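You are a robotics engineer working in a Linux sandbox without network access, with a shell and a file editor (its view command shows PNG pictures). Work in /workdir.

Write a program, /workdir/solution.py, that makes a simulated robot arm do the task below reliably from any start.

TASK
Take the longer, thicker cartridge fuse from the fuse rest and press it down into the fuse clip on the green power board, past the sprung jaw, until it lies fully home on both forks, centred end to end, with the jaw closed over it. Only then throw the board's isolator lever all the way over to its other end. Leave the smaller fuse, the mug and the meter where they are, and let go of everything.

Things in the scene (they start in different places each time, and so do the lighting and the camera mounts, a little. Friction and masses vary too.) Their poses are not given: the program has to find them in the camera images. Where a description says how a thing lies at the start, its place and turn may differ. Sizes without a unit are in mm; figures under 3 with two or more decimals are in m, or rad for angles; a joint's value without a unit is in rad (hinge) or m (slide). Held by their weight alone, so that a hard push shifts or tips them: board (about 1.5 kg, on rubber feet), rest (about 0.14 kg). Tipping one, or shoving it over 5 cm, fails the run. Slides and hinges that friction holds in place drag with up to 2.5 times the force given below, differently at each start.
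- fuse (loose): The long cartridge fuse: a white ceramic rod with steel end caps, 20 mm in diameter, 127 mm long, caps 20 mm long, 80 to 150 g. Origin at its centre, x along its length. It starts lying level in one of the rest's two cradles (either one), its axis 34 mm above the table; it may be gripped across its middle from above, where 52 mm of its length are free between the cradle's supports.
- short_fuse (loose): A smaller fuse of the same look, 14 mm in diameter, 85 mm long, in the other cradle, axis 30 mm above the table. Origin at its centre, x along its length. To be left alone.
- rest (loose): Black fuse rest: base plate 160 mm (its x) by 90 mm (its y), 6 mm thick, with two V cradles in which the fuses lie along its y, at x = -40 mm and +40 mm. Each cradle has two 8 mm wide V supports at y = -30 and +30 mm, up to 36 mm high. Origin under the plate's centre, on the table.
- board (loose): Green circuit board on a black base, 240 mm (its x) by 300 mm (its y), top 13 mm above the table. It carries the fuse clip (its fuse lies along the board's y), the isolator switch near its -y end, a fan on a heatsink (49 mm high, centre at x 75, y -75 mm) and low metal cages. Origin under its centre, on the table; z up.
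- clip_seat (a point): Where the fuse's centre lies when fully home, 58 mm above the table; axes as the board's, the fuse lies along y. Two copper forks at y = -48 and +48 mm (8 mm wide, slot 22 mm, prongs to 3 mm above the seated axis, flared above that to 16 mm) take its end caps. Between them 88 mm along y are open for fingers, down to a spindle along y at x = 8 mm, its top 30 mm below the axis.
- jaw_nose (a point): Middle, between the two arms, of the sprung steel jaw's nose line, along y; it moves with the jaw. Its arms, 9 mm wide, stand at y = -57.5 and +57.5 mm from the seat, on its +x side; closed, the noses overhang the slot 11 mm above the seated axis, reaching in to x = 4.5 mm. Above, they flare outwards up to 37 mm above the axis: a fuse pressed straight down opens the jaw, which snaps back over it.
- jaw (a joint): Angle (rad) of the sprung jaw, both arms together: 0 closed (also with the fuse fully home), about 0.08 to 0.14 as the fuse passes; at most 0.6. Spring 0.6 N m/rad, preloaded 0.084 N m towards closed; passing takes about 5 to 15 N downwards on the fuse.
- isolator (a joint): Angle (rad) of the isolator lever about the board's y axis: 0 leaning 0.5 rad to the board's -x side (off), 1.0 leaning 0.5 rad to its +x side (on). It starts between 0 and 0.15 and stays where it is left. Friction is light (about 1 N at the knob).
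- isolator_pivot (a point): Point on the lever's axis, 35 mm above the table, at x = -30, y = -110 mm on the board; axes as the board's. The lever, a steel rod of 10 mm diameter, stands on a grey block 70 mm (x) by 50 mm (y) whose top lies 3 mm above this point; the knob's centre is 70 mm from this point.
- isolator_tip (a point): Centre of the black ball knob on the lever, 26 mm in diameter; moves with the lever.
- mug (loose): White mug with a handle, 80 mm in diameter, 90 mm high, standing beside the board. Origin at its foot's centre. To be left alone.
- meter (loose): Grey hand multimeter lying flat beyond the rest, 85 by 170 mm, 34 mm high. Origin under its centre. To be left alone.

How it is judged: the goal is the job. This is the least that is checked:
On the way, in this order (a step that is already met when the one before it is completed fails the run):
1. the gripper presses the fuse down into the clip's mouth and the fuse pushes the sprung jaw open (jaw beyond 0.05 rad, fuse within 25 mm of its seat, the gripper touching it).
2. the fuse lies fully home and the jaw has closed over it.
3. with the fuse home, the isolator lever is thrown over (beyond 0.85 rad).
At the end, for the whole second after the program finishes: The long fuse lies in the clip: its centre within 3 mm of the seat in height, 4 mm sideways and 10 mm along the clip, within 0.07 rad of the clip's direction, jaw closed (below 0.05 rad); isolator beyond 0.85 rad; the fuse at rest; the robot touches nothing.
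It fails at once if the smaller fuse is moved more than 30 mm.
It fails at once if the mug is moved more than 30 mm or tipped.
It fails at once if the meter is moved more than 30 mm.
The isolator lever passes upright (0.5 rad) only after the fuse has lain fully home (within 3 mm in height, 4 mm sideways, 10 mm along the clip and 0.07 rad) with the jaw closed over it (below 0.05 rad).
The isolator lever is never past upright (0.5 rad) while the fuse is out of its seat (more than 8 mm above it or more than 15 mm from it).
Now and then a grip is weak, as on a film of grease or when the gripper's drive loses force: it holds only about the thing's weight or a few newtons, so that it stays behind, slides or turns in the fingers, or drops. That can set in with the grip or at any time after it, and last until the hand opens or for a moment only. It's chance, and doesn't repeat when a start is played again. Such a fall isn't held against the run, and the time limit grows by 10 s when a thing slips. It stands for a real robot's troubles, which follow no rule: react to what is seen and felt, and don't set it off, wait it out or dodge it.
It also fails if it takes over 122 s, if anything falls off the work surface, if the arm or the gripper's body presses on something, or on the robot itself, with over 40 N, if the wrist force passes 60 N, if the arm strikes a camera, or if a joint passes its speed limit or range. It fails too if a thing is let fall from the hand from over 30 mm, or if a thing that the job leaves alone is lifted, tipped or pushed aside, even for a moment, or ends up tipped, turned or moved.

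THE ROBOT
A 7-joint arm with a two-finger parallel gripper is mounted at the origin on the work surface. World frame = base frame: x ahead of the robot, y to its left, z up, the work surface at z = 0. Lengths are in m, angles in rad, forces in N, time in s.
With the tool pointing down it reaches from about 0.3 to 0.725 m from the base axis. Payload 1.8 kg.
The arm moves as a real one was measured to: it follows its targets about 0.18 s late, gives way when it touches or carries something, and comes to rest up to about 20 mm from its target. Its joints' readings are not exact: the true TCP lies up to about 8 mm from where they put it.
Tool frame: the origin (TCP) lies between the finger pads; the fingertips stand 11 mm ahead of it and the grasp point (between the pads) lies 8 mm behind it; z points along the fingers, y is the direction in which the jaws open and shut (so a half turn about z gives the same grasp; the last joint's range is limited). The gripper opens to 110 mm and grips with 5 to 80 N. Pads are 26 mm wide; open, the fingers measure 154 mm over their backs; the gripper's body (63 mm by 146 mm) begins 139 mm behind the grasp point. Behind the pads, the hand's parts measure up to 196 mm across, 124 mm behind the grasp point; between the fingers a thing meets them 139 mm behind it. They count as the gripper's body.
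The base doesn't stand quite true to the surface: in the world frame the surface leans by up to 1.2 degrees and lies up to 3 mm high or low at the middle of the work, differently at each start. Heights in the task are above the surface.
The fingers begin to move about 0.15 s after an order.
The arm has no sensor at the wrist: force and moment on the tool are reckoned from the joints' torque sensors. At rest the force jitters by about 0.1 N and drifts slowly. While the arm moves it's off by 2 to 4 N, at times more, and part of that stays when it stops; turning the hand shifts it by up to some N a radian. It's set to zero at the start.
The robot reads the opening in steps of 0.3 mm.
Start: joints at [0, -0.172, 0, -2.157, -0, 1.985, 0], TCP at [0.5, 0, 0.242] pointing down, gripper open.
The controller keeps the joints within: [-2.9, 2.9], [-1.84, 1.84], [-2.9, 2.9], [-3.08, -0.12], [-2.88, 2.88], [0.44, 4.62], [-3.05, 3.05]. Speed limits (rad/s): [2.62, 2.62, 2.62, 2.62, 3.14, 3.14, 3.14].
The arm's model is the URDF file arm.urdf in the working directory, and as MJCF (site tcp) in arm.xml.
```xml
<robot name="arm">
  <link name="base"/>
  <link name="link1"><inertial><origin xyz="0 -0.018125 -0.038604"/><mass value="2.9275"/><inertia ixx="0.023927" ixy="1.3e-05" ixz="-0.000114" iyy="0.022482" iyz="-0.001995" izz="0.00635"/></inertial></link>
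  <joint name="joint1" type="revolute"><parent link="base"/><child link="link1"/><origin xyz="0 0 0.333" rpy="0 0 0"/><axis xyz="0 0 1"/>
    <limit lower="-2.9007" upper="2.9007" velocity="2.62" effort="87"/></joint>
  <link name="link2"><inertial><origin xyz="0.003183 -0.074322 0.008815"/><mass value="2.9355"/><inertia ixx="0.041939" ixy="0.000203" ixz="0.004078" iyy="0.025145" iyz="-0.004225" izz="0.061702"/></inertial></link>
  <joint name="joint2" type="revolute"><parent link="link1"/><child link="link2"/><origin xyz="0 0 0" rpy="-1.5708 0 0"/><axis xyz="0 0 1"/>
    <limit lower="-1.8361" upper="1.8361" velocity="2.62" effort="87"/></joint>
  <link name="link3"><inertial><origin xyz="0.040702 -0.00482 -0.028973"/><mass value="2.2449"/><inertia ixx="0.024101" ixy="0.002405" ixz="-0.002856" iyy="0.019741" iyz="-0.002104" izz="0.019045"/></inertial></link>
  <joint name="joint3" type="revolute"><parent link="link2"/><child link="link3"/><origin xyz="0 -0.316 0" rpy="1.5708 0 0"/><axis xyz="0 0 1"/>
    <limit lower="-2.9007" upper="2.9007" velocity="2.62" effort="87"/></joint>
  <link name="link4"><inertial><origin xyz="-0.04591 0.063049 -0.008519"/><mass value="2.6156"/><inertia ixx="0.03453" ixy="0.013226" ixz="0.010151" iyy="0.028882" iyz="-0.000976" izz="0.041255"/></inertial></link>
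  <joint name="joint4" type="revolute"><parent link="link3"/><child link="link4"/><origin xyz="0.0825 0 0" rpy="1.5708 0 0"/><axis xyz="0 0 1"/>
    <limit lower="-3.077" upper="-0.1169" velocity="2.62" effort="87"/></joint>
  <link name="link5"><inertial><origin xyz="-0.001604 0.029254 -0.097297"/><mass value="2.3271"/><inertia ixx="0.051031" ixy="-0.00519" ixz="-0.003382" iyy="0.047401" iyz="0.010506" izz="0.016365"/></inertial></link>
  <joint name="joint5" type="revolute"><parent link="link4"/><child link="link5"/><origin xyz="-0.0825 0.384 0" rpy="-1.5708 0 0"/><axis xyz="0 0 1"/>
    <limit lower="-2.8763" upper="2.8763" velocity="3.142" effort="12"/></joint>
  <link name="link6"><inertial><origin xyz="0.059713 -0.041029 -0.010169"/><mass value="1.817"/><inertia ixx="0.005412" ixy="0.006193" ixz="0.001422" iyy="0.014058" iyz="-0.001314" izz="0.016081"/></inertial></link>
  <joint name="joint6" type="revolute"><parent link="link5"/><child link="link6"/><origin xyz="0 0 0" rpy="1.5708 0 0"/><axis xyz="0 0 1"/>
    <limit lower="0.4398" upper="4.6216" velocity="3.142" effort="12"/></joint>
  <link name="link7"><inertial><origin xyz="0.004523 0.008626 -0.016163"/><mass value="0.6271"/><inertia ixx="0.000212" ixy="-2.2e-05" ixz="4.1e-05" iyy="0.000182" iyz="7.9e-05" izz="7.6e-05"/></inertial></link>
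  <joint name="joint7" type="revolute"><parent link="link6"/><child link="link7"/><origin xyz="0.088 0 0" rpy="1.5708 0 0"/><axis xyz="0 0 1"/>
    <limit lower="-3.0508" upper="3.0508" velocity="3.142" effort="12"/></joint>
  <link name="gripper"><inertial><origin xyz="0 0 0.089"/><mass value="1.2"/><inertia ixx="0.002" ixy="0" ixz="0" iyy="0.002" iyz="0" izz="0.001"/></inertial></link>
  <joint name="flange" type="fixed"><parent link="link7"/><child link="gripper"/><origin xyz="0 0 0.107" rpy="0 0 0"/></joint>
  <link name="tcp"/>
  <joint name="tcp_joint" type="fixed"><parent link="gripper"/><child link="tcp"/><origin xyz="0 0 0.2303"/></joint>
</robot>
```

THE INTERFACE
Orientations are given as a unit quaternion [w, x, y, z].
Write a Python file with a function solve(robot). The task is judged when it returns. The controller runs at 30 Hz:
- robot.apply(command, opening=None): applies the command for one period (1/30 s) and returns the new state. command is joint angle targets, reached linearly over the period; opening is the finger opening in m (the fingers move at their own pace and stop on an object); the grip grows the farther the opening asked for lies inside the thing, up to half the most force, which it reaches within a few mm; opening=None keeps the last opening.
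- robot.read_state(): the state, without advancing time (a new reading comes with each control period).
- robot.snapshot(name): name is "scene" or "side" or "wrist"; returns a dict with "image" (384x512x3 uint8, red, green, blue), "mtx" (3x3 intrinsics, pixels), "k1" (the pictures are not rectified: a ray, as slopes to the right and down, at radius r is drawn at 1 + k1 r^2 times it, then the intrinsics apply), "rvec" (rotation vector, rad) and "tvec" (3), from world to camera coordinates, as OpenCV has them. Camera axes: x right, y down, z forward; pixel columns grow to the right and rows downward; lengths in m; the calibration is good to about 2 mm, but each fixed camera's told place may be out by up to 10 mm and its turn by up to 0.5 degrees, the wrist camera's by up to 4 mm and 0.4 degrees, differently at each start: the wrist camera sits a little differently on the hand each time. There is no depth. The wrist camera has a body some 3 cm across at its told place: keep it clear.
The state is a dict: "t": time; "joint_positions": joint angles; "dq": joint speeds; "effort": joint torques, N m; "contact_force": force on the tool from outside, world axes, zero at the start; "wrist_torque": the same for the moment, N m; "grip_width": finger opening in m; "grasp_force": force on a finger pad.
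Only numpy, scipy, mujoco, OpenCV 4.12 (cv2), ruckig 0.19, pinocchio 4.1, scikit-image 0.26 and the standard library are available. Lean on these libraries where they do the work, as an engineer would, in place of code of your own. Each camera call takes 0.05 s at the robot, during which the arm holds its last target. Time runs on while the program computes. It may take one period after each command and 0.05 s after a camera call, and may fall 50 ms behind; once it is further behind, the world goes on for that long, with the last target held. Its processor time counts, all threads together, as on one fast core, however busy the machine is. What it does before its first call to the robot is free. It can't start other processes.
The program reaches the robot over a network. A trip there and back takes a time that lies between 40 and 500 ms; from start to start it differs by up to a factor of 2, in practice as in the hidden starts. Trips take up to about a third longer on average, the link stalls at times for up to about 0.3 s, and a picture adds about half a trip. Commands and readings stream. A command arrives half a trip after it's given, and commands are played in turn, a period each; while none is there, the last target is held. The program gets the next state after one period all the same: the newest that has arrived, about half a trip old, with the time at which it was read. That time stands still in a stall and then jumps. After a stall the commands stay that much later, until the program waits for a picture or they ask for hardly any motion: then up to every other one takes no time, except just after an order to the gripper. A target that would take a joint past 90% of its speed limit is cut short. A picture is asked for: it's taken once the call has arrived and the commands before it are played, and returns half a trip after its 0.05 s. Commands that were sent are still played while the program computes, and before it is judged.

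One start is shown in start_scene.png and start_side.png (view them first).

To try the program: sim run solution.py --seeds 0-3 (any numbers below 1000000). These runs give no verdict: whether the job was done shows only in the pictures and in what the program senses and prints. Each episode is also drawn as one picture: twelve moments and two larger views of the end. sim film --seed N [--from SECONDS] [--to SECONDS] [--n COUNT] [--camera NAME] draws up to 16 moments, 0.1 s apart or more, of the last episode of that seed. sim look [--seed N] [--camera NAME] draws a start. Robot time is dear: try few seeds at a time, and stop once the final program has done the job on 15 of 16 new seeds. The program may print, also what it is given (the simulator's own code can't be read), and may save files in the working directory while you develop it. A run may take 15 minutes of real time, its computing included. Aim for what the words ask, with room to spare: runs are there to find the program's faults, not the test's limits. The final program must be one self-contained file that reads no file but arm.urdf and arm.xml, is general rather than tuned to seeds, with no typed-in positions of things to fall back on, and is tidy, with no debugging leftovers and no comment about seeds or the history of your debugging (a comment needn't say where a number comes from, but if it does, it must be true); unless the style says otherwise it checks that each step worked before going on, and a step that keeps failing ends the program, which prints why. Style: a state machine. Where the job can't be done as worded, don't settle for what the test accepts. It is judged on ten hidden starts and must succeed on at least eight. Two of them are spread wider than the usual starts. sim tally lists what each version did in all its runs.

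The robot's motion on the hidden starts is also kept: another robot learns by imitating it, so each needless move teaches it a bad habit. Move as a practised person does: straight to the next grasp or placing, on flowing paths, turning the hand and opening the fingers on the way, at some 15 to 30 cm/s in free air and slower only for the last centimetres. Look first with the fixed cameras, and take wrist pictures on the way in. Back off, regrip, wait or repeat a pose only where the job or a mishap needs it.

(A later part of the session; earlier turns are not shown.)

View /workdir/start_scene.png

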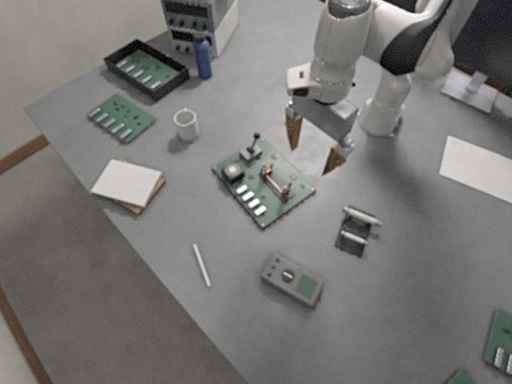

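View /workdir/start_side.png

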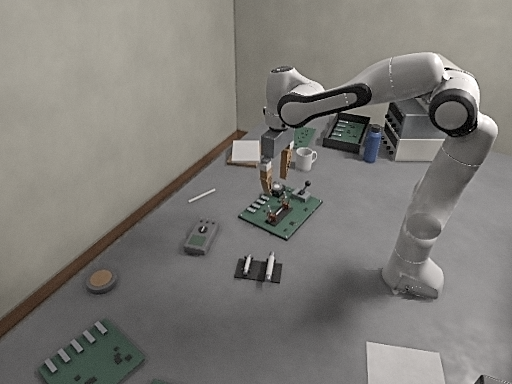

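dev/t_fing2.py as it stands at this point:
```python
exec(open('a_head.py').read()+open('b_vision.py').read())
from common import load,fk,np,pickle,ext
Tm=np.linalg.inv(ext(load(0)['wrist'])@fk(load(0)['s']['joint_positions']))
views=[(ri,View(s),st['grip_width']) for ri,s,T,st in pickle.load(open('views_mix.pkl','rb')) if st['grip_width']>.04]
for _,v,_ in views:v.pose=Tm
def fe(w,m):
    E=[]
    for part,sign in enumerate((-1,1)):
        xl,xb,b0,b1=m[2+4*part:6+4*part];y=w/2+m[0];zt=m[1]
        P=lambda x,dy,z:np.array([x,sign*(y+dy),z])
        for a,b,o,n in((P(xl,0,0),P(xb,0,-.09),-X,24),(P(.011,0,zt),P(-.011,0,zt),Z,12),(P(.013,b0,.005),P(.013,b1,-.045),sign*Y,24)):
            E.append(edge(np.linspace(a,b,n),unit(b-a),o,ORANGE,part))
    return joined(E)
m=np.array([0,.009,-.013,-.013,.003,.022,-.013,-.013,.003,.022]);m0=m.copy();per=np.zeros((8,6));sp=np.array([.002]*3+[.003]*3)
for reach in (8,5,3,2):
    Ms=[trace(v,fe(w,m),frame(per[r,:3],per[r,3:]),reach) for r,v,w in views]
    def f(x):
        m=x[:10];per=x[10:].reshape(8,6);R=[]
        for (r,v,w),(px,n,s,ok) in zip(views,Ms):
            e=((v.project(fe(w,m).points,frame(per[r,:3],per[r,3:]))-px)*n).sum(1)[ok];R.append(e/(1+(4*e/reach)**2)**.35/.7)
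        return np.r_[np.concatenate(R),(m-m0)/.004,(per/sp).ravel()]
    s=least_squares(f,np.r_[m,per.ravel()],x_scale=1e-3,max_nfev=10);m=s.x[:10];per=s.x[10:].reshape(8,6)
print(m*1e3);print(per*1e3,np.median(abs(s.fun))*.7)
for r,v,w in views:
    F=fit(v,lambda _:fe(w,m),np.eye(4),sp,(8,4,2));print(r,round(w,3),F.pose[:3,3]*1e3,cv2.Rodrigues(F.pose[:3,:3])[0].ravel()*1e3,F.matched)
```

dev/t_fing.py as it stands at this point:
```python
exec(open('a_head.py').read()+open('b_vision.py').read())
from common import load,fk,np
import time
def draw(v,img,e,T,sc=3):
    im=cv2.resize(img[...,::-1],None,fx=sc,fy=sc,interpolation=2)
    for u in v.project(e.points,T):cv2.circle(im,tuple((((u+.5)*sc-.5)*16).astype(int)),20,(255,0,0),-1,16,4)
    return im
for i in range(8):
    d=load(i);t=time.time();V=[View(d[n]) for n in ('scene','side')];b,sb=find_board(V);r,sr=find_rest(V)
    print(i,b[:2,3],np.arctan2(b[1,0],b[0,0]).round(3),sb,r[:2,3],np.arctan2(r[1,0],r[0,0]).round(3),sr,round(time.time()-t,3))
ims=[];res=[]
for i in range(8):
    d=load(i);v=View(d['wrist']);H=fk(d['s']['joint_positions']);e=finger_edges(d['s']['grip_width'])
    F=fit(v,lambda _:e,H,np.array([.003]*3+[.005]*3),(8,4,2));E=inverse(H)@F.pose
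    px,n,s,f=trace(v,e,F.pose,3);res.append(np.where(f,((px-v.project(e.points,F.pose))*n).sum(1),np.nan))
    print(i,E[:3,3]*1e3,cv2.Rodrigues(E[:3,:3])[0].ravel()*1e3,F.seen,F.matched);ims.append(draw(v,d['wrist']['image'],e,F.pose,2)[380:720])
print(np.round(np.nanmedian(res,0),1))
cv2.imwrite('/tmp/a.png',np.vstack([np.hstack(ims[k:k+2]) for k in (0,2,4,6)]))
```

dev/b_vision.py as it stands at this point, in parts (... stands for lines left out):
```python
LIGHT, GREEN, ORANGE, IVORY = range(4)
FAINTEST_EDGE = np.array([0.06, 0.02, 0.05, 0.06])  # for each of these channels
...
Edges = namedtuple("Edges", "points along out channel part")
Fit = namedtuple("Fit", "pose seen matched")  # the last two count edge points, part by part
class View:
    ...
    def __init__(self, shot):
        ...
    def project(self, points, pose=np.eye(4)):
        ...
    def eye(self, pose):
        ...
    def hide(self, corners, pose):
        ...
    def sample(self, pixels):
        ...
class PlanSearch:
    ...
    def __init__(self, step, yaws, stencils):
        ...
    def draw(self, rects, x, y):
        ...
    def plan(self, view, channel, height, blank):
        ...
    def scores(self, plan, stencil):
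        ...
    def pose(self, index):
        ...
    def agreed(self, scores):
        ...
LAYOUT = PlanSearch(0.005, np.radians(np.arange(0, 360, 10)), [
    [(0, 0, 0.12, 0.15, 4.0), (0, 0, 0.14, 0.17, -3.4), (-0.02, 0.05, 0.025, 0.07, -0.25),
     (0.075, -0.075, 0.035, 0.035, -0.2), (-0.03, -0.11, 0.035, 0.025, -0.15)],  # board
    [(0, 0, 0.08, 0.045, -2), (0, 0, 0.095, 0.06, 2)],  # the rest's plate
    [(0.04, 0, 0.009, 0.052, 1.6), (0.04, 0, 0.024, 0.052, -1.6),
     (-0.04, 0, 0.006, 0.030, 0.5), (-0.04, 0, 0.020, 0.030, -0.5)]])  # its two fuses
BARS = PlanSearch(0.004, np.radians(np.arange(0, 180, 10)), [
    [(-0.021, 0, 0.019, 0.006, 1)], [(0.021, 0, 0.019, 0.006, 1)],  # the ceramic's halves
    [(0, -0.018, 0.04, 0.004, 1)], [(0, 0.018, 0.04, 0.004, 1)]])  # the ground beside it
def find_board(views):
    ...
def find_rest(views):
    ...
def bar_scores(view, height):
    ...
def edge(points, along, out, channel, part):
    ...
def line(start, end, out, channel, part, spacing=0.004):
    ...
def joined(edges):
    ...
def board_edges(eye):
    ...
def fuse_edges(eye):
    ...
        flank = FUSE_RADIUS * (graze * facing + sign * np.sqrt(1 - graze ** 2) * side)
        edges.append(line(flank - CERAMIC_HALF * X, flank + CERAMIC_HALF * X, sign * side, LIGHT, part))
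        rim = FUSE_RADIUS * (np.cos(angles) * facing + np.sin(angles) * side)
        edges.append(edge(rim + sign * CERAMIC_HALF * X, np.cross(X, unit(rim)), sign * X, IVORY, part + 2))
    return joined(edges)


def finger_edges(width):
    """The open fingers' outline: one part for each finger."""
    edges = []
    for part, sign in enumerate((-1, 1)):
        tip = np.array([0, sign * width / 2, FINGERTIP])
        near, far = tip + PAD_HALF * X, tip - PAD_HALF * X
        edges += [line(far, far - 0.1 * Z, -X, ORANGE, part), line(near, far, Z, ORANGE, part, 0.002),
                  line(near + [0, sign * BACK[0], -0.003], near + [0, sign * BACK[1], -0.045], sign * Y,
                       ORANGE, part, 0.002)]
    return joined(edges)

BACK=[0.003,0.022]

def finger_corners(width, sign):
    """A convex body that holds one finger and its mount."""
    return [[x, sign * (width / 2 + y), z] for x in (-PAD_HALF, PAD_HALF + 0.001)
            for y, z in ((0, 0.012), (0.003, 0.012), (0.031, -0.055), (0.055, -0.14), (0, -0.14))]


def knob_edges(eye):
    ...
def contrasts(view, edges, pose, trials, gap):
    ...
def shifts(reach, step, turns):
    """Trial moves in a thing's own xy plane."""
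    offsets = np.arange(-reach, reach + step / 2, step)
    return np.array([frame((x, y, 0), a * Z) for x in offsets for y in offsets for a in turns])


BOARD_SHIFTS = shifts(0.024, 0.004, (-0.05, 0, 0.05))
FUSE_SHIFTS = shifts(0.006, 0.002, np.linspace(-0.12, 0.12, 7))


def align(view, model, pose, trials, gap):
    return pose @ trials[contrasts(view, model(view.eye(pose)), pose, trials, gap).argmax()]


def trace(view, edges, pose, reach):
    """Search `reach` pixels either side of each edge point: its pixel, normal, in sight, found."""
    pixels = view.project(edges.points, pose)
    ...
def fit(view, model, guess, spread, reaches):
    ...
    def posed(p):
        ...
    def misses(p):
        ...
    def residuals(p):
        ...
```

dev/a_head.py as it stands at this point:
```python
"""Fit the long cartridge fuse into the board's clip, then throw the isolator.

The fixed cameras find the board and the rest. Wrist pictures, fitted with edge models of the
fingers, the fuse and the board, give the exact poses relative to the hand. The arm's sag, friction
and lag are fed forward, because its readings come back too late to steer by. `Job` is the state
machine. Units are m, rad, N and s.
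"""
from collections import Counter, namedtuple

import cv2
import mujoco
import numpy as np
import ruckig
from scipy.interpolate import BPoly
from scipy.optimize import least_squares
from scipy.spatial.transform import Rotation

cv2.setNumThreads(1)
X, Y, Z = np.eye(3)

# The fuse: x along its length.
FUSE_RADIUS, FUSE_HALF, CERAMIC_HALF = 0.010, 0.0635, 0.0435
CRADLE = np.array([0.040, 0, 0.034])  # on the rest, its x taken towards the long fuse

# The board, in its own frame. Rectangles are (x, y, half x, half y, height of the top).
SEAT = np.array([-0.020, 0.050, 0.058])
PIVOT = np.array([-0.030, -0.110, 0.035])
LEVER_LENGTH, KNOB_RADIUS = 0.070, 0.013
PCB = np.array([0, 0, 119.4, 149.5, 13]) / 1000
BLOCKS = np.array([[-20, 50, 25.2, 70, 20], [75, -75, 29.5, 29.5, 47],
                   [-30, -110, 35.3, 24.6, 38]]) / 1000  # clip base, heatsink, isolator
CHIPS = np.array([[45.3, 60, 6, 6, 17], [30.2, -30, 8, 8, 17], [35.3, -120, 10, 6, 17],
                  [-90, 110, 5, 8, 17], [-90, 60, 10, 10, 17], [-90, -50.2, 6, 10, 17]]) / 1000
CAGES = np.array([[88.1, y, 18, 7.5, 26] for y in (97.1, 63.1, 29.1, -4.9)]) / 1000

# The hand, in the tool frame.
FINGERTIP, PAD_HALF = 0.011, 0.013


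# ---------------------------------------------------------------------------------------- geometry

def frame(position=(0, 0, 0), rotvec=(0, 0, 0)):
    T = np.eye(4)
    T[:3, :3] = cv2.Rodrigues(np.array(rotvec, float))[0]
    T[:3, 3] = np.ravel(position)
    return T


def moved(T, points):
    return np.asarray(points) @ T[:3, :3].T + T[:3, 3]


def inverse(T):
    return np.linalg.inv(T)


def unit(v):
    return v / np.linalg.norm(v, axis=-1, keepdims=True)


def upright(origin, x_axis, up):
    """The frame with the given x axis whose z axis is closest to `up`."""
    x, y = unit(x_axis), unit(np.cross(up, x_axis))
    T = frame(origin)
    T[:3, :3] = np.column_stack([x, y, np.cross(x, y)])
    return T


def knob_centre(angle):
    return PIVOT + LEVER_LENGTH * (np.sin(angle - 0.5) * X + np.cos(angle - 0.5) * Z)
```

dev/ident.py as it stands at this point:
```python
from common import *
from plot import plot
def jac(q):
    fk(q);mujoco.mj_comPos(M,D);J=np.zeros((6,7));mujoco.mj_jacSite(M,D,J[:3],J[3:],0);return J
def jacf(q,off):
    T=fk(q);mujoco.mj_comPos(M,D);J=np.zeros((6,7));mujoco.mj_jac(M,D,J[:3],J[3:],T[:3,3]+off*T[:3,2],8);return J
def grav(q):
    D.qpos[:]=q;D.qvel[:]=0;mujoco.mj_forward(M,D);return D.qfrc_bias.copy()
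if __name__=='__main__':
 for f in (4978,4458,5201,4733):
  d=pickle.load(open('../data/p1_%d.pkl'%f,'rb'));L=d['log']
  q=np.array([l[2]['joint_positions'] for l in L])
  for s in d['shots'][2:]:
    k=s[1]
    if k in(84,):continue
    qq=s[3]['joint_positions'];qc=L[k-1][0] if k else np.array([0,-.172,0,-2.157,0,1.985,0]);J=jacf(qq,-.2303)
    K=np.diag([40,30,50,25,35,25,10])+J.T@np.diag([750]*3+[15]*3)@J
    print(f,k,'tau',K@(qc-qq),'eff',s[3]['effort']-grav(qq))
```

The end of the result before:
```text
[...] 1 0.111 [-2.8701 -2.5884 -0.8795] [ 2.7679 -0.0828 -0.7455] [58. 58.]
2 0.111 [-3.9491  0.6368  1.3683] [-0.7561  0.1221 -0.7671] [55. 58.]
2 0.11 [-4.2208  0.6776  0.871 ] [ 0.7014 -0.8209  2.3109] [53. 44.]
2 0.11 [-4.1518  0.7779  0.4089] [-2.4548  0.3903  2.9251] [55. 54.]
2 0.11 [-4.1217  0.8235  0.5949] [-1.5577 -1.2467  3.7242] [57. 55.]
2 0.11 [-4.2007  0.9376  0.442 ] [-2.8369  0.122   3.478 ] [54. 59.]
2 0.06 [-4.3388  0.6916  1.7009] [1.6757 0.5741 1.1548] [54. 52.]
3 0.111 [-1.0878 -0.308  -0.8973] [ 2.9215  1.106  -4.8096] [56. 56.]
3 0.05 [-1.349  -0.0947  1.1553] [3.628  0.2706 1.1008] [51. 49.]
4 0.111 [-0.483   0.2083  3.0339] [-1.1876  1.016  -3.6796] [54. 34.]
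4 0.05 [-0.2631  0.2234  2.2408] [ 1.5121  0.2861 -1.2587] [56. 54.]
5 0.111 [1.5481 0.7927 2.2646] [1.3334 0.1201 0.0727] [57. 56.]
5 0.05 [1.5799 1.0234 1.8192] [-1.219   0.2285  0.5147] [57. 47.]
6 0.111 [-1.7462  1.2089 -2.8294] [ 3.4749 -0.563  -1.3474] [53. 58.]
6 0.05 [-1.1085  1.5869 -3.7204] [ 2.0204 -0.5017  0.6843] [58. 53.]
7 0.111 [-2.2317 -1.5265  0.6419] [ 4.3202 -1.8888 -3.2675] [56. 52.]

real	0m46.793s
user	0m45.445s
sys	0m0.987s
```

```bash
cd /workdir/dev; sed -e 's/xl,xb,b0,b1=m\[2+4\*part:6+4\*part\]/xl,b0,b1,h0,h1=m[2:7];xb=xl/; s/P(.013,b0,.005),P(.013,b1,-.045)/P(h0,b0,.005),P(h0,b1,-.045)/; s/m=np.array(\[0,.009,.*\]);m0/m=np.array([0,.011,-.013,.003,.025,.013,.013,0,0,0]);m0/' t_fing2.py > t_fing3.py; export OMP_NUM_THREADS=1 OPENBLAS_NUM_THREADS=1; python t_fing3.py
```

```text
[  0.2571   9.9047 -13.8383   6.277   30.135    9.1552  13.      -0.       0.      -0.    ]
[[-1.9051  0.889  -1.3007  5.4473  0.9782 -2.7595]
 [-1.1805 -2.6122 -0.8271  2.5908  0.4237 -1.1034]
 [-2.5782  0.8305  0.7705 -1.1937 -0.9261  4.4129]
 [ 0.4588 -0.1603 -0.5235  3.2885  0.6926 -2.2478]
 [ 1.2453  0.1288  2.9052 -0.2559  1.5647 -4.1992]
 [ 3.2189  0.8711  2.1617  0.2839  0.3809  0.2879]
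 [ 0.0139  1.2762 -3.0637  2.6804 -0.3398 -1.1638]
 [-0.5134 -1.5275  0.7183  4.0516 -1.9792 -3.5592]] 0.26911761273437895
0 0.111 [-1.9078  0.8913 -1.3976] [ 5.3753  0.8694 -3.2209] [57. 44.]
1 0.111 [-1.1668 -2.6048 -0.8511] [ 2.5307  0.5701 -1.0771] [58. 57.]
2 0.111 [-2.2183  0.5776  1.4479] [-1.247   0.6002 -2.2432] [55. 56.]
2 0.11 [-2.6091  0.6793  0.712 ] [ 0.1607 -1.0873  2.9011] [49. 46.]
2 0.11 [-2.4782  0.7591  0.5337] [-2.7756 -0.1594  2.291 ] [56. 52.]
2 0.11 [-2.3901  0.7892  0.65  ] [-1.8823 -1.012   2.7784] [55. 54.]
2 0.11 [-2.512   0.9402  0.4317] [-3.204  -0.1676  3.2819] [57. 55.]
2 0.06 [-2.7665  0.7178  1.3279] [ 1.0248 -0.0456  1.7423] [57. 51.]
3 0.111 [ 0.551  -0.3054 -0.9938] [ 2.5982  0.8783 -4.5227] [56. 48.]
3 0.05 [ 0.1697 -0.0631  0.8156] [3.0511 0.0739 1.614 ] [55. 48.]
4 0.111 [1.3348 0.1627 3.1244] [-1.194   1.8764 -4.3967] [53. 34.]
4 0.05 [1.2054 0.2339 1.4757] [ 0.7799 -0.06   -0.3959] [55. 49.]
5 0.111 [3.2812 0.7397 2.3586] [ 1.097   0.5738 -1.0024] [53. 55.]
5 0.05 [3.1605 1.011  1.6357] [-1.571  -0.3109  0.5221] [56. 47.]
6 0.111 [-0.0398  1.1853 -2.8164] [ 2.9269 -0.2414 -1.8538] [54. 57.]
6 0.05 [ 0.4528  1.6441 -4.8198] [ 0.7347 -0.6223  0.2615] [56. 52.]
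7 0.111 [-0.5265 -1.504   0.5965] [ 3.7444 -2.0284 -3.2471] [54. 49.]
```

```bash
cd /workdir/dev; python - <<'E'
s=open('b_vision.py').read()
a=s.index("def finger_edges");b=s.index("def finger_corners")
s=s[:a]+'''def finger_edges(width):
    """The open fingers' outline as the wrist camera sees it: inner edge, tip and back of each."""
    edges = []
    for part, sign in enumerate((-1, 1)):
        root, far, near, back_tip, back_root = [1, sign, 1] * (width / 2 * Y + np.array([
            [-13, 0.3, -90], [-13, 0.3, 10], [13, 0.3, 10], [10, 6.5, 5], [10, 30.4, -45]]) / 1000)
        edges += [line(root, far, -X, ORANGE, part), line(far, near, Z, ORANGE, part, 0.002),
                  line(back_tip, back_root, sign * Y, ORANGE, part, 0.002)]
    return joined(edges)


'''+s[b:]
s=s.replace('''np.linspace(-0.12, 0.12, 7))
''','''np.linspace(-0.12, 0.12, 7))
SLIPS = np.array([frame((x, 0, z), a * Y) for x in np.arange(-0.024, 0.025, 0.003)
                  for z in np.arange(-0.016, 0.013, 0.004) for a in np.arange(-0.7, 0.71, 0.1)])
''')
s+='''
def spread(shift, turn):
    return np.concatenate([np.broadcast_to(shift, 3), np.broadcast_to(turn, 3)])


def fit_board(view, guess):
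    """The board's pose near the guess, or None."""
    guess = align(view, board_edges, guess, BOARD_SHIFTS, 0.004)
    board = fit(view, board_edges, guess, spread(0.005, (0.01, 0.01, 0.03)), (6, 3, 2))
    return board.pose if board.matched.sum() > max(60, 0.5 * board.seen.sum()) else None


def is_fuse(fuse):
    """Whether a fit found the ceramic's flanks and both its ends."""
    return (fuse.matched[:2].sum() > max(14, 0.55 * fuse.seen[:2].sum())
            and all(fuse.matched[2:] >= np.maximum(3, 0.4 * fuse.seen[2:])))


def fit_lying_fuse(view, guess, board):
    """Fit a loose fuse. If it is level and at the height of a known support, it lies on that."""
    fuse = fit(view, fuse_edges, guess, spread((0.01, 0.01, 0.02), (1e-3, 0.08, 0.1)), (7, 4, 2))
    local, eye = inverse(board) @ fuse.pose, view.eye(board)
    heights = np.array([FUSE_RADIUS, PCB[4] + FUSE_RADIUS, CRADLE[2]])
    height = heights[abs(heights - local[2, 3]).argmin()]
    if abs(height - local[2, 3]) < 0.007 and abs(local[2, 0]) < 0.08:
        centre = eye + (local[:3, 3] - eye) * (eye[2] - height) / (eye[2] - local[2, 3])
        level = board @ upright(centre, local[:3, 0] * [1, 1, 0], Z)
        fuse = fit(view, fuse_edges, level, spread((0.005, 0.005, 0.0015), (1e-3, 0.005, 0.05)), (3, 2))
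    return fuse


def sight_fuse(view, board, heights):
    """The long fuse's pose, looked for all over a wrist picture at about these heights, or None."""
    for height in heights:
        scores = bar_scores(view, height)
        for _ in range(3):
            index = np.unravel_index(scores.argmax(), scores.shape)
            if scores[index] < 0.08:
                break
            scores[:, max(index[1] - 8, 0):index[1] + 9, max(index[2] - 8, 0):index[2] + 9] = 0
            guess = align(view, fuse_edges, BARS.pose(index) @ frame(height * Z), FUSE_SHIFTS, 0.003)
            fuse = fit_lying_fuse(view, guess, board)
            if is_fuse(fuse) and 0 < moved(inverse(board), fuse.pose[:3, 3])[2] < 0.11:
                return fuse.pose
    return None


def fit_held_fuse(view, guess):
    """The fuse's pose between the pads, where it may have slid or turned, or None."""
    fuse = fit(view, fuse_edges, guess, spread((0.003, 5e-4, 0.003), (1e-3, 0.02, 0.005)), (5, 3, 2))
    if not is_fuse(fuse):
        guess = align(view, fuse_edges, guess, SLIPS, 0.002)
        fuse = fit(view, fuse_edges, guess, spread((0.005, 5e-4, 0.005), (1e-3, 0.1, 0.005)), (5, 3, 2))
    return fuse.pose if is_fuse(fuse) else None


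def lever_angle(view, board):
    """The isolator's angle, read from where its black knob is, or None."""
    angles = np.arange(-0.1, 1.11, 0.01)
    matches = []
    for angle in angles:
        knob = board @ frame(knob_centre(angle))
        matches.append(contrasts(view, knob_edges(view.eye(knob)), knob, np.eye(4)[None], 0.002)[0])
    return angles[np.argmax(matches)] if max(matches) > 0.25 else None

'''
open('b_vision.py','w').write(s)
s=open('a_head.py').read().replace("from scipy.interpolate import BPoly","from scipy.interpolate import interp1d\nfrom scipy.ndimage import gaussian_filter1d");open('a_head.py','w').write(s)
E
cat > c_arm.py <<'E'

# --------------------------------------------------------------------------------------------- arm

PERIOD = 1 / 30
FREE_SPEED, NEAR_SPEED = 0.30, 0.15
TURN_RADIUS = 0.15  # the travel that a turn of one radian counts as
DOWN = frame(rotvec=np.pi * X)

# The arm as measured in free air: its readings' errors and its servo's spring, damper and load.
JOINT_OFFSETS = np.array([0, -0.001, -0.001, -0.004, 0.023, 0.001, 0.037])
JOINT_STIFFNESS = np.diag([40.0, 30, 50, 25, 35, 25, 10])
JOINT_DAMPING = np.diag([4.9, 5.1, 5.1, 4.8, 3.5, 2.0, 1.0])
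FLANGE_STIFFNESS = np.diag([400.0] * 3 + [14.5] * 3)
FLANGE_DAMPING = np.diag([37.8] * 3 + [2.1] * 3)
FLANGE_BEHIND_TCP = 0.222
FRICTION = np.array([0.83, 1.02, 0.77, 1.14, 0.68, 0.87, 0.435])
FRICTION_PER_LOAD = np.array([0, 0.018, 0, 0.002, 0, 0, 0])
UNBALANCED_WEIGHT = 2.63
FRICTION_PLAY = 0.001  # joint travel over which the friction that is fed forward builds up


def coordinates(pose):
    """A hand pose as position, yaw, pitch and roll, with the yaw that the last joint can reach."""
    yaw, pitch, roll = Rotation.from_matrix((pose @ DOWN)[:3, :3]).as_euler("ZYX")
    bearing = np.arctan2(pose[1, 3], pose[0, 3])
    return np.array([*pose[:3, 3], bearing + (yaw - bearing + np.pi) % (2 * np.pi) - np.pi, pitch, roll])


def from_coordinates(c):
    return frame(c[:3], Rotation.from_euler("ZYX", c[3:]).as_rotvec()) @ DOWN


def wrist_turn(pose):
    """About how far the last joint is from the middle of its range at this hand pose."""
    return abs(coordinates(pose)[3] - np.arctan2(pose[1, 3], pose[0, 3]))


def travel_profile(start, end, start_speed, end_speed, top_speed):
    """Jerk-limited distances along a path, one for each control period."""
    problem, trajectory = ruckig.InputParameter(1), ruckig.Trajectory(1)
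    problem.current_position, problem.target_position = [start], [end]
    problem.current_velocity, problem.target_velocity = [start_speed], [end_speed]
    problem.max_velocity, problem.max_acceleration, problem.max_jerk = [top_speed], [0.8], [3.0]
    ruckig.Ruckig(1).calculate(problem, trajectory)
    times = np.linspace(0, trajectory.duration, int(trajectory.duration / PERIOD) + 2)[1:]
    return [trajectory.at_time(t)[0][0] for t in times]


def route(poses, speed, rounding, creep=None):
    """Hand coordinates, period by period, on a path that rounds the corners between the poses.

    `creep` is the length and the speed of a slow last stretch.
    """
    def by_length(points):
        steps = np.linalg.norm(np.diff(points, axis=0) * ([1] * 3 + [TURN_RADIUS] * 3), axis=1)
        lengths = np.concatenate([[0], np.cumsum(steps + 1e-7)])
        return interp1d(lengths, points, axis=0, fill_value="extrapolate"), lengths[-1]

    path, length = by_length(np.array([coordinates(p) for p in poses]))
    n = 500
    points = np.pad(path(np.linspace(0, length, n)), ((n, n), (0, 0)), "reflect", reflect_type="odd")
    path, length = by_length(gaussian_filter1d(points, n * min(rounding / length, 0.2), axis=0)[n:-n])
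    if creep is None or length < creep[0] + 0.015:
        return path([0] + travel_profile(0, length, 0, 0, creep[1] if creep else speed))
    return path([0] + travel_profile(0, length - creep[0], 0, creep[1], speed)
                + travel_profile(length - creep[0], length, creep[1], 0, creep[1]))


class Arm:
    """Streams joint targets, offset so that the soft arm ends up at the pose that is wanted."""

    def __init__(self, robot):
        self.robot = robot
        self.model = mujoco.MjModel.from_xml_path("arm.xml")
        self.data = mujoco.MjData(self.model)
        self.state = robot.read_state()
        self.q = self.joints()  # where the arm is meant to be
        self.velocity, self.acceleration = np.zeros(7), np.zeros(7)
        self.sliding = np.zeros(7)  # the share of each joint's friction that is fed forward
        self.force = np.zeros(3)  # what the hand is to exert, on top of carrying itself
        self.opening = None
        self.mount = None  # the wrist camera's told pose on the hand
        self.mount_error = np.eye(4)

    def joints(self):
        return np.array(self.state["joint_positions"]) + JOINT_OFFSETS

    def forward(self, q):
        self.data.qpos[:] = q
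        mujoco.mj_kinematics(self.model, self.data)
        mujoco.mj_comPos(self.model, self.data)
        pose = frame(self.data.site_xpos[0])
        pose[:3, :3] = self.data.site_xmat[0].reshape(3, 3)
        return pose

    def jacobian(self, point):
        jacobian = np.zeros((6, 7))
        mujoco.mj_jac(self.model, self.data, jacobian[:3], jacobian[3:], np.array(point),
                      self.model.site_bodyid[0])
        return jacobian

    def reach(self, pose):
        """The joint angles for a nearby pose; the upper arm's twist stays as it is."""
        q, free = self.q.copy(), [0, 1, 3, 4, 5, 6]
        for _ in range(3):
            now = self.forward(q)
            error = np.concatenate([pose[:3, 3] - now[:3, 3],
                                    Rotation.from_matrix(pose[:3, :3] @ now[:3, :3].T).as_rotvec()])
            jacobian = self.jacobian(now[:3, 3])[:, free]
            q[free] += jacobian.T @ np.linalg.solve(jacobian @ jacobian.T + 1e-4 * np.eye(6), error)
        return np.clip(q, self.model.jnt_range[:, 0] + 0.08, self.model.jnt_range[:, 1] - 0.08)

    @property
    def pose(self):
        return self.forward(self.q)

    @property
    def measured_pose(self):
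        return self.forward(self.joints())

    @property
    def width(self):
        return self.state["grip_width"]

    def step(self, q):
        velocity = (q - self.q) / PERIOD
        self.acceleration += 0.6 * ((velocity - self.velocity) / PERIOD - self.acceleration)
        self.sliding = np.clip(self.sliding + np.clip((q - self.q) / FRICTION_PLAY, -0.6, 0.6), -1, 1)
        self.q, self.velocity = q, velocity
        pose = self.pose
        mujoco.mj_forward(self.model, self.data)
        tool = self.jacobian(pose[:3, 3])
        flange = self.jacobian(moved(pose, -FLANGE_BEHIND_TCP * Z))
        torque = np.zeros(7)
        mujoco.mj_mulM(self.model, self.data, torque, self.acceleration)
        torque += (JOINT_DAMPING + flange.T @ FLANGE_DAMPING @ flange) @ velocity
        torque += (FRICTION + FRICTION_PER_LOAD * abs(self.data.qfrc_bias)) * self.sliding
        torque += UNBALANCED_WEIGHT * flange[2] + tool[:3].T @ self.force
        lead = np.linalg.solve(JOINT_STIFFNESS + flange.T @ FLANGE_STIFFNESS @ flange, torque)
        self.state = self.robot.apply(q + lead - JOINT_OFFSETS, self.opening)

    def move(self, poses, speed=FREE_SPEED, rounding=0.02, creep=None, force=None, abort=None):
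        """Go through the poses, and return False after braking if `abort()` comes true.

        `force` gives the force to exert, from the distance that is left.
        """
        points = route([self.pose, *poses], speed, rounding, creep)
        path, last = interp1d(np.arange(len(points)), points, axis=0), len(points) - 1
        tick, rate = 0, 1
        while tick < last and rate > 0:
            if rate < 1 or (abort and abort()):
                rate -= 1 / 12
            tick = min(tick + max(rate, 0), last)
            point = path(tick)
            if force:
                self.force = force(np.linalg.norm(points[-1, :3] - point[:3]))
            self.step(self.reach(from_coordinates(point)))
        return rate == 1

    def wait(self, seconds, until=None):
        """Stand still; True as soon as `until()` holds."""
        for _ in range(round(seconds / PERIOD)):
            if until and until():
                return True
            self.step(self.q)
        return False

    def exert(self, force, seconds):
        for self.force in np.linspace(self.force, force, round(seconds / PERIOD) + 1)[1:]:
            self.step(self.q)

    def look(self):
        """A wrist picture with the fingers left out, and the hand's pose when it was taken."""
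        view = View(self.robot.snapshot("wrist"))
        self.state = self.robot.read_state()
        told, true = self.forward(self.joints() - JOINT_OFFSETS), self.measured_pose
        if self.mount is None:
            self.mount = inverse(told) @ view.pose
            outline = finger_edges(self.width)
            fingers = fit(view, lambda eye: outline, told, spread(0.002, 0.003), (8, 4, 2))
            if fingers.matched.min() > 20:
                self.mount_error = inverse(fingers.pose) @ told
        hand = true @ inverse(told) @ view.pose @ inverse(self.mount)
        view.pose = hand @ self.mount_error @ self.mount
        view.hide(BODY_CORNERS, hand)
        view.hide(finger_corners(self.width, 1), hand)
        return view, hand

E
cat > d_job.py <<'E'

# --------------------------------------------------------------------------------------------- job

OPEN, SQUEEZE = 0.056, 0.010
GRIP_DEPTH = 0.006  # of the fuse's axis behind the TCP
FUSE_WEIGHT = 1.1
HOVER = 0.095  # height over a lying fuse from which it is sighted
CLEAR_HEIGHT = 0.14  # at which the TCP passes over everything on the board
OVER_SEAT = 0.070  # height of the carried fuse over its seat
MOUTH = 0.028  # height over the seat from which the fuse may touch the clip
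PRESS_FORCE, HARD_PRESS_FORCE, LEVER_FORCE = 12.0, 24.0, 2.0
LATEST_READING = 1.2  # by when a command shows in the readings at the latest
MOST_TRIES, TIME_LIMIT = 6, 115


class Failure(Exception):
    pass


class Job:
    """Each state is a method that does one step, checks it, and returns the next state."""

    def __init__(self, robot):
        self.robot, self.arm = robot, Arm(robot)
        self.first_views = None
        self.board = None  # the board's pose
        self.seat = None  # the seated fuse's pose on the board
        self.fuse = None  # the fuse's pose where it lies
        self.held = None  # the fuse's pose in the hand
        self.tries = Counter()
        self.trouble = "none"

    def run(self):
        state = self.survey
        while state:
            self.tries[state.__name__] += 1
            if self.tries[state.__name__] > MOST_TRIES:
                raise Failure(f"'{state.__name__}' keeps failing; last trouble: {self.trouble}")
            if self.arm.state["t"] > TIME_LIMIT:
                raise Failure(f"out of time; last trouble: {self.trouble}")
            state = state()

    def setback(self, trouble, state):
        print(f"{self.arm.state['t']:.1f} s: {trouble}")
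        self.trouble = trouble
        return state

    # Helpers

    @property
    def up(self):
        return self.board[:3, 2]

    def height(self, pose):
        return moved(inverse(self.board), pose[:3, 3])[2]

    def raised(self, pose, by):
        return frame(by * self.up) @ pose

    def cleared(self, pose, height=CLEAR_HEIGHT):
        return self.raised(pose, max(height - self.height(pose), 0))

    def gripped(self):
        return abs(self.arm.width - 2 * FUSE_RADIUS) < 0.004

    def fixed_views(self):
        return [View(self.robot.snapshot(name)) for name in ("scene", "side")]

    def look(self, holding=False):
        """Take a wrist picture on which the fingers do not count."""
        view, hand = self.arm.look()
        if not holding:  # a held fuse lies in front of the far finger
            view.hide(finger_corners(self.arm.width, -1), hand)
        return view, hand

    def update_board(self, view):
        board = fit_board(view, self.board)
        if board is not None:
            self.board = board
        return board is not None

    def grasp_pose(self):
        """The hand square across the fuse, the way round that needs the least turning from here on."""
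        axis = self.fuse[:3, 0]
        depth = np.clip(self.height(self.fuse) - FINGERTIP - self.ground() - 0.003, -0.004, GRIP_DEPTH)
        options = [upright(self.fuse[:3, 3], sign * axis, self.up) @ DOWN @ frame(depth * Z)
                   for sign in (1, -1)]
        yaws = [coordinates(p)[3] for p in (self.arm.pose, self.board @ self.seat @ DOWN)]
        return min(options, key=lambda p: abs(coordinates(p)[3] - yaws) @ [1, 1.5] + 99 * (wrist_turn(p) > 2.8))

    def ground(self):
        """Height of the surface under the fuse."""
        place = moved(inverse(self.board), self.fuse[:3, 3])
        return PCB[4] if all(abs(place[:2]) < PCB[2:4]) else 0

    def seat_error(self, fuse):
        """The fuse's offset along, across and above the seat, and the sines of its slew and slope."""
        local = inverse(self.board @ self.seat) @ fuse
        return np.array([*local[:3, 3], *local[1:3, 0]])

    def hand_at_board(self, point):
        return self.board @ frame(point - SEAT) @ self.seat @ DOWN

    def let_go(self):
        self.arm.exert(np.zeros(3), 0.2)
        self.arm.opening = OPEN
        return self.arm.wait(LATEST_READING + 0.5, lambda: self.arm.width > 0.03)

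    # States

    def survey(self):
        self.first_views = self.fixed_views()
        (self.board, board_score), (rest, rest_score) = find_board(self.first_views), find_rest(self.first_views)
        if board_score < 0.3 or rest_score < 0.3:
            return self.setback("the fixed cameras do not show the board and the rest", self.survey)
        self.update_board(self.look()[0])
        self.seat = min((frame(SEAT, turn * Z) for turn in (np.pi / 2, -np.pi / 2)),
                        key=lambda seat: wrist_turn(self.board @ seat @ DOWN) - 1.8 * seat[1, 0] / 2)
        self.fuse = rest @ frame(CRADLE, np.pi / 2 * Z)
        self.fuse = self.raised(self.fuse, CRADLE[2] - self.height(self.fuse))
        return self.approach

    def approach(self):
        if not 0.28 < np.hypot(*self.fuse[:2, 3]) < 0.78:
            raise Failure("the fuse lies out of reach")
        self.arm.opening = OPEN
        hover = self.cleared(self.raised(self.grasp_pose(), HOVER), CLEAR_HEIGHT - 0.01)
        self.arm.move([self.cleared(self.arm.pose, CLEAR_HEIGHT - 0.01), hover])
        view, _ = self.look()
        if self.ground():
            self.update_board(view)
        fuse = sight_fuse(view, self.board, (self.height(self.fuse), 0.015, 0.065))
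        if fuse is None:
            return self.setback("the fuse is not where it was expected", self.search)
        shift = np.linalg.norm(np.cross(fuse[:3, 3] - self.fuse[:3, 3], self.up))
        self.fuse = fuse
        return self.grasp if shift < 0.035 else self.approach

    def grasp(self):
        hand = self.grasp_pose()
        self.arm.move([self.raised(hand, 0.05), hand], NEAR_SPEED, 0.012)
        self.arm.opening = SQUEEZE
        firm = self.arm.wait(LATEST_READING + 0.6,
                             lambda: self.gripped() and self.arm.state["grasp_force"] > 15)
        if not firm:
            self.let_go()
            return self.setback("no firm grip on the fuse", self.approach)
        hand = self.arm.measured_pose
        centre = moved(inverse(hand), self.fuse[:3, 3]) * [1, 0, 1]
        self.held = frame(centre) @ DOWN
        along, across, above, slew, _ = abs(self.seat_error(self.fuse))
        in_clip = across < 0.01 and slew < 0.15 and (above < 0.01 or above < MOUTH and along < 0.006)
        return self.press if in_clip else self.carry

    def carry(self):
        over_clip = self.raised(self.board @ self.seat @ inverse(self.held), OVER_SEAT)
        self.arm.force = FUSE_WEIGHT * Z
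        lifted = self.cleared(self.arm.pose, self.height(over_clip))
        if self.arm.move([lifted, over_clip], rounding=0.025, abort=lambda: not self.gripped()):
            return self.aim
        return self.lost()

    def lost(self):
        left_behind = np.linalg.norm(self.arm.lost_at[:3, 3] - self.fuse[:3, 3]) < 0.05
        self.arm.force, self.arm.opening = np.zeros(3), OPEN
        return self.setback("the fuse slipped out of the hand", self.approach if left_behind else self.search)

    def aim(self):
        view, hand = self.look(holding=True)
        if not self.gripped():
            self.arm.lost_at = hand
            return self.lost()
        fuse = fit_held_fuse(view, hand @ self.held)
        if fuse is None:
            return self.setback("cannot make out the fuse in the hand", self.aim)
        self.held = inverse(hand) @ fuse
        view.hide(finger_corners(self.arm.width, -1), hand)
        view.hide(FUSE_CORNERS, fuse)
        if not self.update_board(view):
            return self.setback("cannot make out the board under the hand", self.aim)
        return self.press

    def press(self):
        arm = self.arm
        home = self.board @ self.seat @ inverse(self.held)
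        before, holding = np.array(arm.state["contact_force"]), arm.force

        def short():
            return self.height(arm.measured_pose) - self.height(home)

        def arrived():
            pushed_back = (arm.state["contact_force"] - before) @ self.up > PRESS_FORCE / 2
            return short() < -0.008 or short() < 0.004 and pushed_back

        def force(left):
            share = np.clip(1 - left / (0.7 * MOUTH), 0, 1)
            return (1 - share) * holding - share * PRESS_FORCE * self.up

        lined_up = self.raised(home, min(MOUTH + 0.012, self.height(arm.pose) - self.height(home)))
        if not arm.move([lined_up, home], NEAR_SPEED, 0.008, (MOUTH, 0.045), force, lambda: not self.gripped()):
            return self.lost()
        if not arm.wait(LATEST_READING, arrived):
            arm.exert(-HARD_PRESS_FORCE * self.up, 0.6)
            arm.wait(LATEST_READING, arrived)
        if not self.let_go():
            raise Failure("the fingers do not open")
        return self.inspect

    def inspect(self):
        """On the way to the lever, make sure that the fuse is home."""
        halfway = (SEAT + knob_centre(0)) / 2 if self.seat[1, 0] > 0 else SEAT
        viewpoint = self.hand_at_board(np.array([*halfway[:2], CLEAR_HEIGHT + 0.005]))
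        self.arm.move([self.cleared(self.arm.pose), viewpoint])
        view, _ = self.look()
        if not self.update_board(view):
            return self.setback("cannot make out the board", self.inspect)
        fuse = fit(view, fuse_edges, self.board @ self.seat,
                   spread((0.005, 0.005, 0.01), (1e-3, 0.05, 0.05)), (7, 4, 2))
        if is_fuse(fuse) and all(abs(self.seat_error(fuse.pose)) < (0.007, 0.0025, 0.005, 0.035, 0.07)):
            return self.throw
        self.fuse = fuse.pose if is_fuse(fuse) else sight_fuse(view, self.board, (0.07, 0.025))
        return self.setback("the fuse is not home", self.search if self.fuse is None else self.approach)

    def throw(self):
        """Lower the open fingers round the knob and sweep it over with the inside of one pad."""
        def pushing(angle, gap=0.0):
            rolled = 0.008 * angle - 0.005  # the knob rolls up the pad as it turns
            return self.hand_at_board(knob_centre(angle) + (OPEN / 2 - KNOB_RADIUS - gap) * X + rolled * Z)

        def force(left):
            return LEVER_FORCE * np.clip((0.07 - left) / 0.02, 0, 1) * self.board[:3, 0]

        start = pushing(0, 0.010)
        self.arm.move([self.raised(start, 0.035), start], NEAR_SPEED, 0.012)
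        self.arm.move([pushing(a) for a in np.linspace(0.1, 0.9, 5)] + [pushing(1, -0.005)],
                      0.10, 0.006, force=force)
        self.arm.exert(np.zeros(3), 0.15)
        free = pushing(1, 0.008)
        self.arm.move([self.raised(free, 0.008), self.cleared(free, CLEAR_HEIGHT + 0.005)], NEAR_SPEED, 0.008)
        return self.confirm

    def confirm(self):
        view, _ = self.look()
        self.update_board(view)
        angle = lever_angle(view, self.board)
        if angle is None:
            return self.setback("cannot make out the lever", self.confirm)
        if angle < 0.92:
            return self.setback("the lever is not all the way over", self.throw)
        print(f"{self.arm.state['t']:.1f} s: the fuse is home and the isolator is on")
        return None

    def search(self):
        raise Failure("search")


def solve(robot):
    try:
        Job(robot).run()
    except Failure as failure:
        print(f"Stopped: {failure}")
E
python - <<'E'
s=open('a_head.py').read()
s=s.replace("from collections import Counter, namedtuple\n","from collections import Counter, namedtuple\nfrom itertools import product\n")
s=s.replace("CRADLE =","FUSE_CORNERS = np.array(list(product((-1, 1), repeat=3))) * [FUSE_HALF, 0.011, 0.011]\nCRADLE =")
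s=s.replace("FINGERTIP, PAD_HALF = 0.011, 0.013\n","FINGERTIP, PAD_HALF = 0.011, 0.013\nBODY_CORNERS = np.array(list(product((-0.032, 0.032), (-0.098, 0.098), (-0.158, -0.19))))\n")
open('a_head.py','w').write(s)
s=open('c_arm.py').read()
s=s.replace("            if rate < 1 or (abort and abort()):\n","            if rate < 1 or (abort and abort()):\n                if rate == 1: self.lost_at = self.measured_pose\n")
open('c_arm.py','w').write(s)
E
cat > harness.py <<'E'

# ---- development harness (not part of the solution)
import pickle, traceback
np.set_printoptions(precision=1, suppress=True, linewidth=200)
_solve = solve
LOG, SHOTS, EV = [], [], []
JOB = [None]
class Spy:
    def __init__(s, r): s.r = r
    def read_state(s): return s.r.read_state()
    def apply(s, c, o=None):
        a = JOB[0].arm
        o = fault(a, o)
        st = s.r.apply(c, o); LOG.append((np.array(c), o, st, a.q.copy(), a.force.copy())); return st
    def snapshot(s, n):
        x = s.r.snapshot(n); SHOTS.append((n, len(LOG), x, s.r.read_state())); return x
def fault(a, o): return o
def _wrap(name):
    f = getattr(Job, name)
    def g(self):
        JOB[0] = self; t = self.arm.state['t']; n = len(LOG); CUR[0] = name; N0[0] = n
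        r = f(self); a = self.arm; E = inverse(a.pose) @ a.measured_pose
        msg = '%-8s %5.1f-%5.1f err %s %s' % (name, t, a.state['t'], E[:3, 3]*1e3, cv2.Rodrigues(E[:3, :3])[0].ravel()*1e3)
        if name == 'approach' and self.fuse is not None: msg += ' fuse %s h %.1f' % (self.fuse[:3, 3]*1e3, self.height(self.fuse)*1e3)
        if name in ('grasp', 'aim') and self.held is not None: msg += ' held %s %s' % (self.held[:3, 3]*1e3, self.held[1:3, 0]*1e3)
        if name in ('survey', 'aim', 'inspect', 'confirm'): msg += ' board %s %s' % (self.board[:3, 3]*1e3, cv2.Rodrigues(self.board[:3, :3])[0].ravel()*1e3)
        print(msg); EV.append((name, n, len(LOG), len(SHOTS), dict(board=self.board, fuse=self.fuse, held=self.held, seat=self.seat)))
        return r
    g.__name__ = name; setattr(Job, name, g)
CUR, N0 = [''], [0]
for _n in 'survey approach grasp carry aim press inspect throw confirm search set_down'.split():
    if hasattr(Job, _n): _wrap(_n)
_se, _la = Job.seat_error, lever_angle
def _se2(self, f):
    e = _se(self, f)
    if CUR[0] == 'inspect': print('   seat error', e*1e3)
    return e
Job.seat_error = _se2
def lever_angle(v, b):
    a = _la(v, b); print('   lever', a); return a
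def solve(robot):
    try: _solve(Spy(robot))
    except Exception: print(traceback.format_exc())
    name = '%s_%d' % (TAG, round(SHOTS[0][2]['tvec'][0]*1e5)); print('log', name)
    a = JOB[0].arm
    pickle.dump(dict(log=LOG, shots=SHOTS, ev=EV, mount=a.mount, mount_error=a.mount_error), open('/workdir/data/%s.pkl' % name, 'wb'))
E
cat > build.sh <<'E'
cd /workdir/dev; cat a_head.py b_vision.py c_arm.py d_job.py > ../solution.py
(cat ../solution.py harness.py; echo "TAG='$1'"; [ -n "$2" ] && cat $2) > run.py; true
E
cat > t_vis.py <<'E'
import os,pickle,time;os.chdir('/workdir');exec(open('solution.py').read());np.set_printoptions(precision=1,suppress=True,linewidth=200)
class R:
    def read_state(s):return s.st
    def snapshot(s,n):
        x=s.S.pop(0);s.st=x[3];return x[2]
_f=fit
def fit(*a):
    r=_f(*a)
    if a[1] is fuse_edges:print('     fit h %.1f slope %.0f'%(j.height(r.pose)*1e3,r.pose[:3,0]@j.up*1e3),r.seen,r.matched)
    return r
for f in (4978,4458,5201,4733):
    r=R();r.S=pickle.load(open('data/p1_%d.pkl'%f,'rb'))['shots'];r.st=r.S[0][3];j=Job(r);t=time.time();j.survey();print(f,time.time()-t,j.fuse[:3,3]*1e3,j.board[:3,3]*1e3,j.up*1e3)
    for k in range(3):
        t=time.time();v,h=j.look();F=sight_fuse(v,j.board,(.034,));print('  ',F if F is None else F[:3,3]*1e3,time.time()-t)
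    for k in range(3):
        t=time.time();v,h=j.look();print('  ',j.update_board(v),j.board[:3,3]*1e3,j.up*1e3,lever_angle(v,j.board),time.time()-t)
E
sh build.sh a; export OMP_NUM_THREADS=1 OPENBLAS_NUM_THREADS=1; python t_vis.py
```

```text
4978 0.39850497245788574 [576.1 177.4  32.8] [581.3 -74.2  -2.9] [-10.2  -6.9 999.9]
     fit h 28.8 slope -71 [23. 23. 11. 11.] [23. 23. 10. 11.]
     fit h 33.6 slope -1 [23. 23. 11. 11.] [23. 23. 10. 11.]
   [569.8 175.9  32.3] 0.1006309986114502
     fit h 29.4 slope -70 [23. 23. 11. 11.] [23. 23. 10. 11.]
     fit h 33.7 slope -1 [23. 23. 11. 11.] [23. 23. 10. 11.]
   [569.8 175.9  32.5] 0.08896994590759277
     fit h 28.7 slope -77 [23. 23. 11. 11.] [23. 23. 10. 11.]
     fit h 33.8 slope -1 [23. 23. 11. 11.] [22. 23. 10. 11.]
   [569.8 175.9  32.5] 0.09965229034423828
   True [584.  -75.8  -3. ] [-11.8  -6.8 999.9] None 0.20856285095214844
   True [584.  -75.8  -2.6] [-11.1  -1.2 999.9] None 0.21383881568908691
   True [584.6 -75.9  -2. ] [-12.    1.  999.9] 0.06999999999999992 0.20415163040161133
4458 0.3538339138031006 [415.2 241.4  35. ] [ 589.2 -217.1    1.3] [ 11.7   5.1 999.9]
     fit h 32.7 slope -21 [23. 12. 10. 11.] [23. 12.  8. 11.]
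     fit h 34.0 slope -0 [23. 12. 10. 11.] [23. 12.  8. 11.]
   [423.6 234.3  35. ] 0.10944080352783203
     fit h 33.3 slope -14 [23. 12. 10. 11.] [23. 12.  8. 11.]
     fit h 34.0 slope -0 [23. 12. 10. 11.] [23. 12.  8. 11.]
   [423.6 234.3  35. ] 0.10027313232421875
     fit h -71.3 slope 61 [23. 23.  6. 11.] [23. 23.  0. 11.]
     fit h 29.2 slope 24 [23. 23. 11. 11.] [21. 21.  3.  0.]
     fit h 33.0 slope -0 [23. 22. 11. 11.] [21. 19.  3.  0.]
     fit h 32.3 slope -15 [23. 23. 11. 11.] [20. 20.  1.  5.]
     fit h 33.5 slope 0 [23. 23. 11. 11.] [20. 20.  0.  4.]
   None 0.17148494720458984
   True [ 590.2 -219.3    2.9] [   7.7    2.8 1000. ] None 0.1963639259338379
   True [ 590.2 -219.4    3.1] [  9.7   5.4 999.9] None 0.19987058639526367
   True [ 590.3 -219.4    2.5] [ 16.7   7.2 999.8] 0.06999999999999992 0.2060987949371338
5201 0.28412532806396484 [404.3 256.7  39.8] [ 587.7 -136.2   -1.4] [  7.3 -14.8 999.9]
     fit h 31.2 slope -34 [23. 23. 11. 11.] [23. 23. 11. 11.]
     fit h 33.5 slope -0 [23. 23. 11. 11.] [23. 23. 11. 11.]
   [405.7 258.8  39.3] 0.08712649345397949
     fit h 31.1 slope -36 [23. 23. 11. 11.] [23. 23. 11. 11.]
     fit h 33.6 slope -0 [23. 23. 11. 11.] [23. 23. 11. 11.]
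   [405.7 258.8  39.4] 0.08696556091308594
     fit h 30.9 slope -46 [23. 23. 11. 11.] [23. 23. 10. 11.]
     fit h 33.7 slope -1 [23. 23. 11. 11.] [23. 23. 10. 11.]
   [405.6 258.8  39.6] 0.08400893211364746
   True [ 589.7 -137.    -2.4] [ -4.  -21.9 999.8] None 0.2001497745513916
   True [ 589.6 -137.1   -2.3] [ -3.6 -18.4 999.8] None 0.2002582550048828
   True [ 589.9 -137.2   -1.4] [  4.2 -11.1 999.9] 0.11999999999999988 0.1956768035888672
4733 0.29715824127197266 [586.5 268.4  37.5] [551.4 -73.5   1.4] [   5.6   -6.5 1000. ]
     fit h 32.9 slope -6 [23. 23. 11. 11.] [23. 22.  9. 11.]
     fit h 33.8 slope 0 [23. 23. 11. 11.] [23. 22.  9.  9.]
   [585.4 266.7  37.2] 0.08960723876953125
     fit h 33.4 slope -7 [23. 23. 11. 11.] [23. 22.  8.  9.]
     fit h 34.0 slope -0 [23. 23. 11. 11.] [23. 22.  8.  9.]
   [585.5 266.6  37.4] 0.08948850631713867
     fit h 30.8 slope -13 [23. 23. 11. 11.] [19. 16.  6.  0.]
     fit h 33.4 slope -0 [23. 23. 11. 11.] [19. 16.  6.  0.]
     fit h 31.8 slope -48 [23. 23. 11. 11.] [19. 19.  0.  8.]
     fit h 33.2 slope 0 [23. 23. 11. 11.] [19. 18.  0.  6.]
     fit h 18.3 slope 4 [23. 23. 11. 11.] [3. 7. 1. 0.]
     fit h 22.9 slope 0 [23. 23. 11. 11.] [2. 6. 2. 0.]
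   None 0.20077276229858398
   True [552.8 -75.1   2.5] [   8.9   -4.  1000. ] None 0.21752405166625977
   True [552.8 -75.1   2.3] [ 10.8  -5.  999.9] None 0.24259352684020996
   True [552.8 -74.9   2. ] [ 15.3  -4.3 999.9] 0.06999999999999992 0.2093815803527832
```

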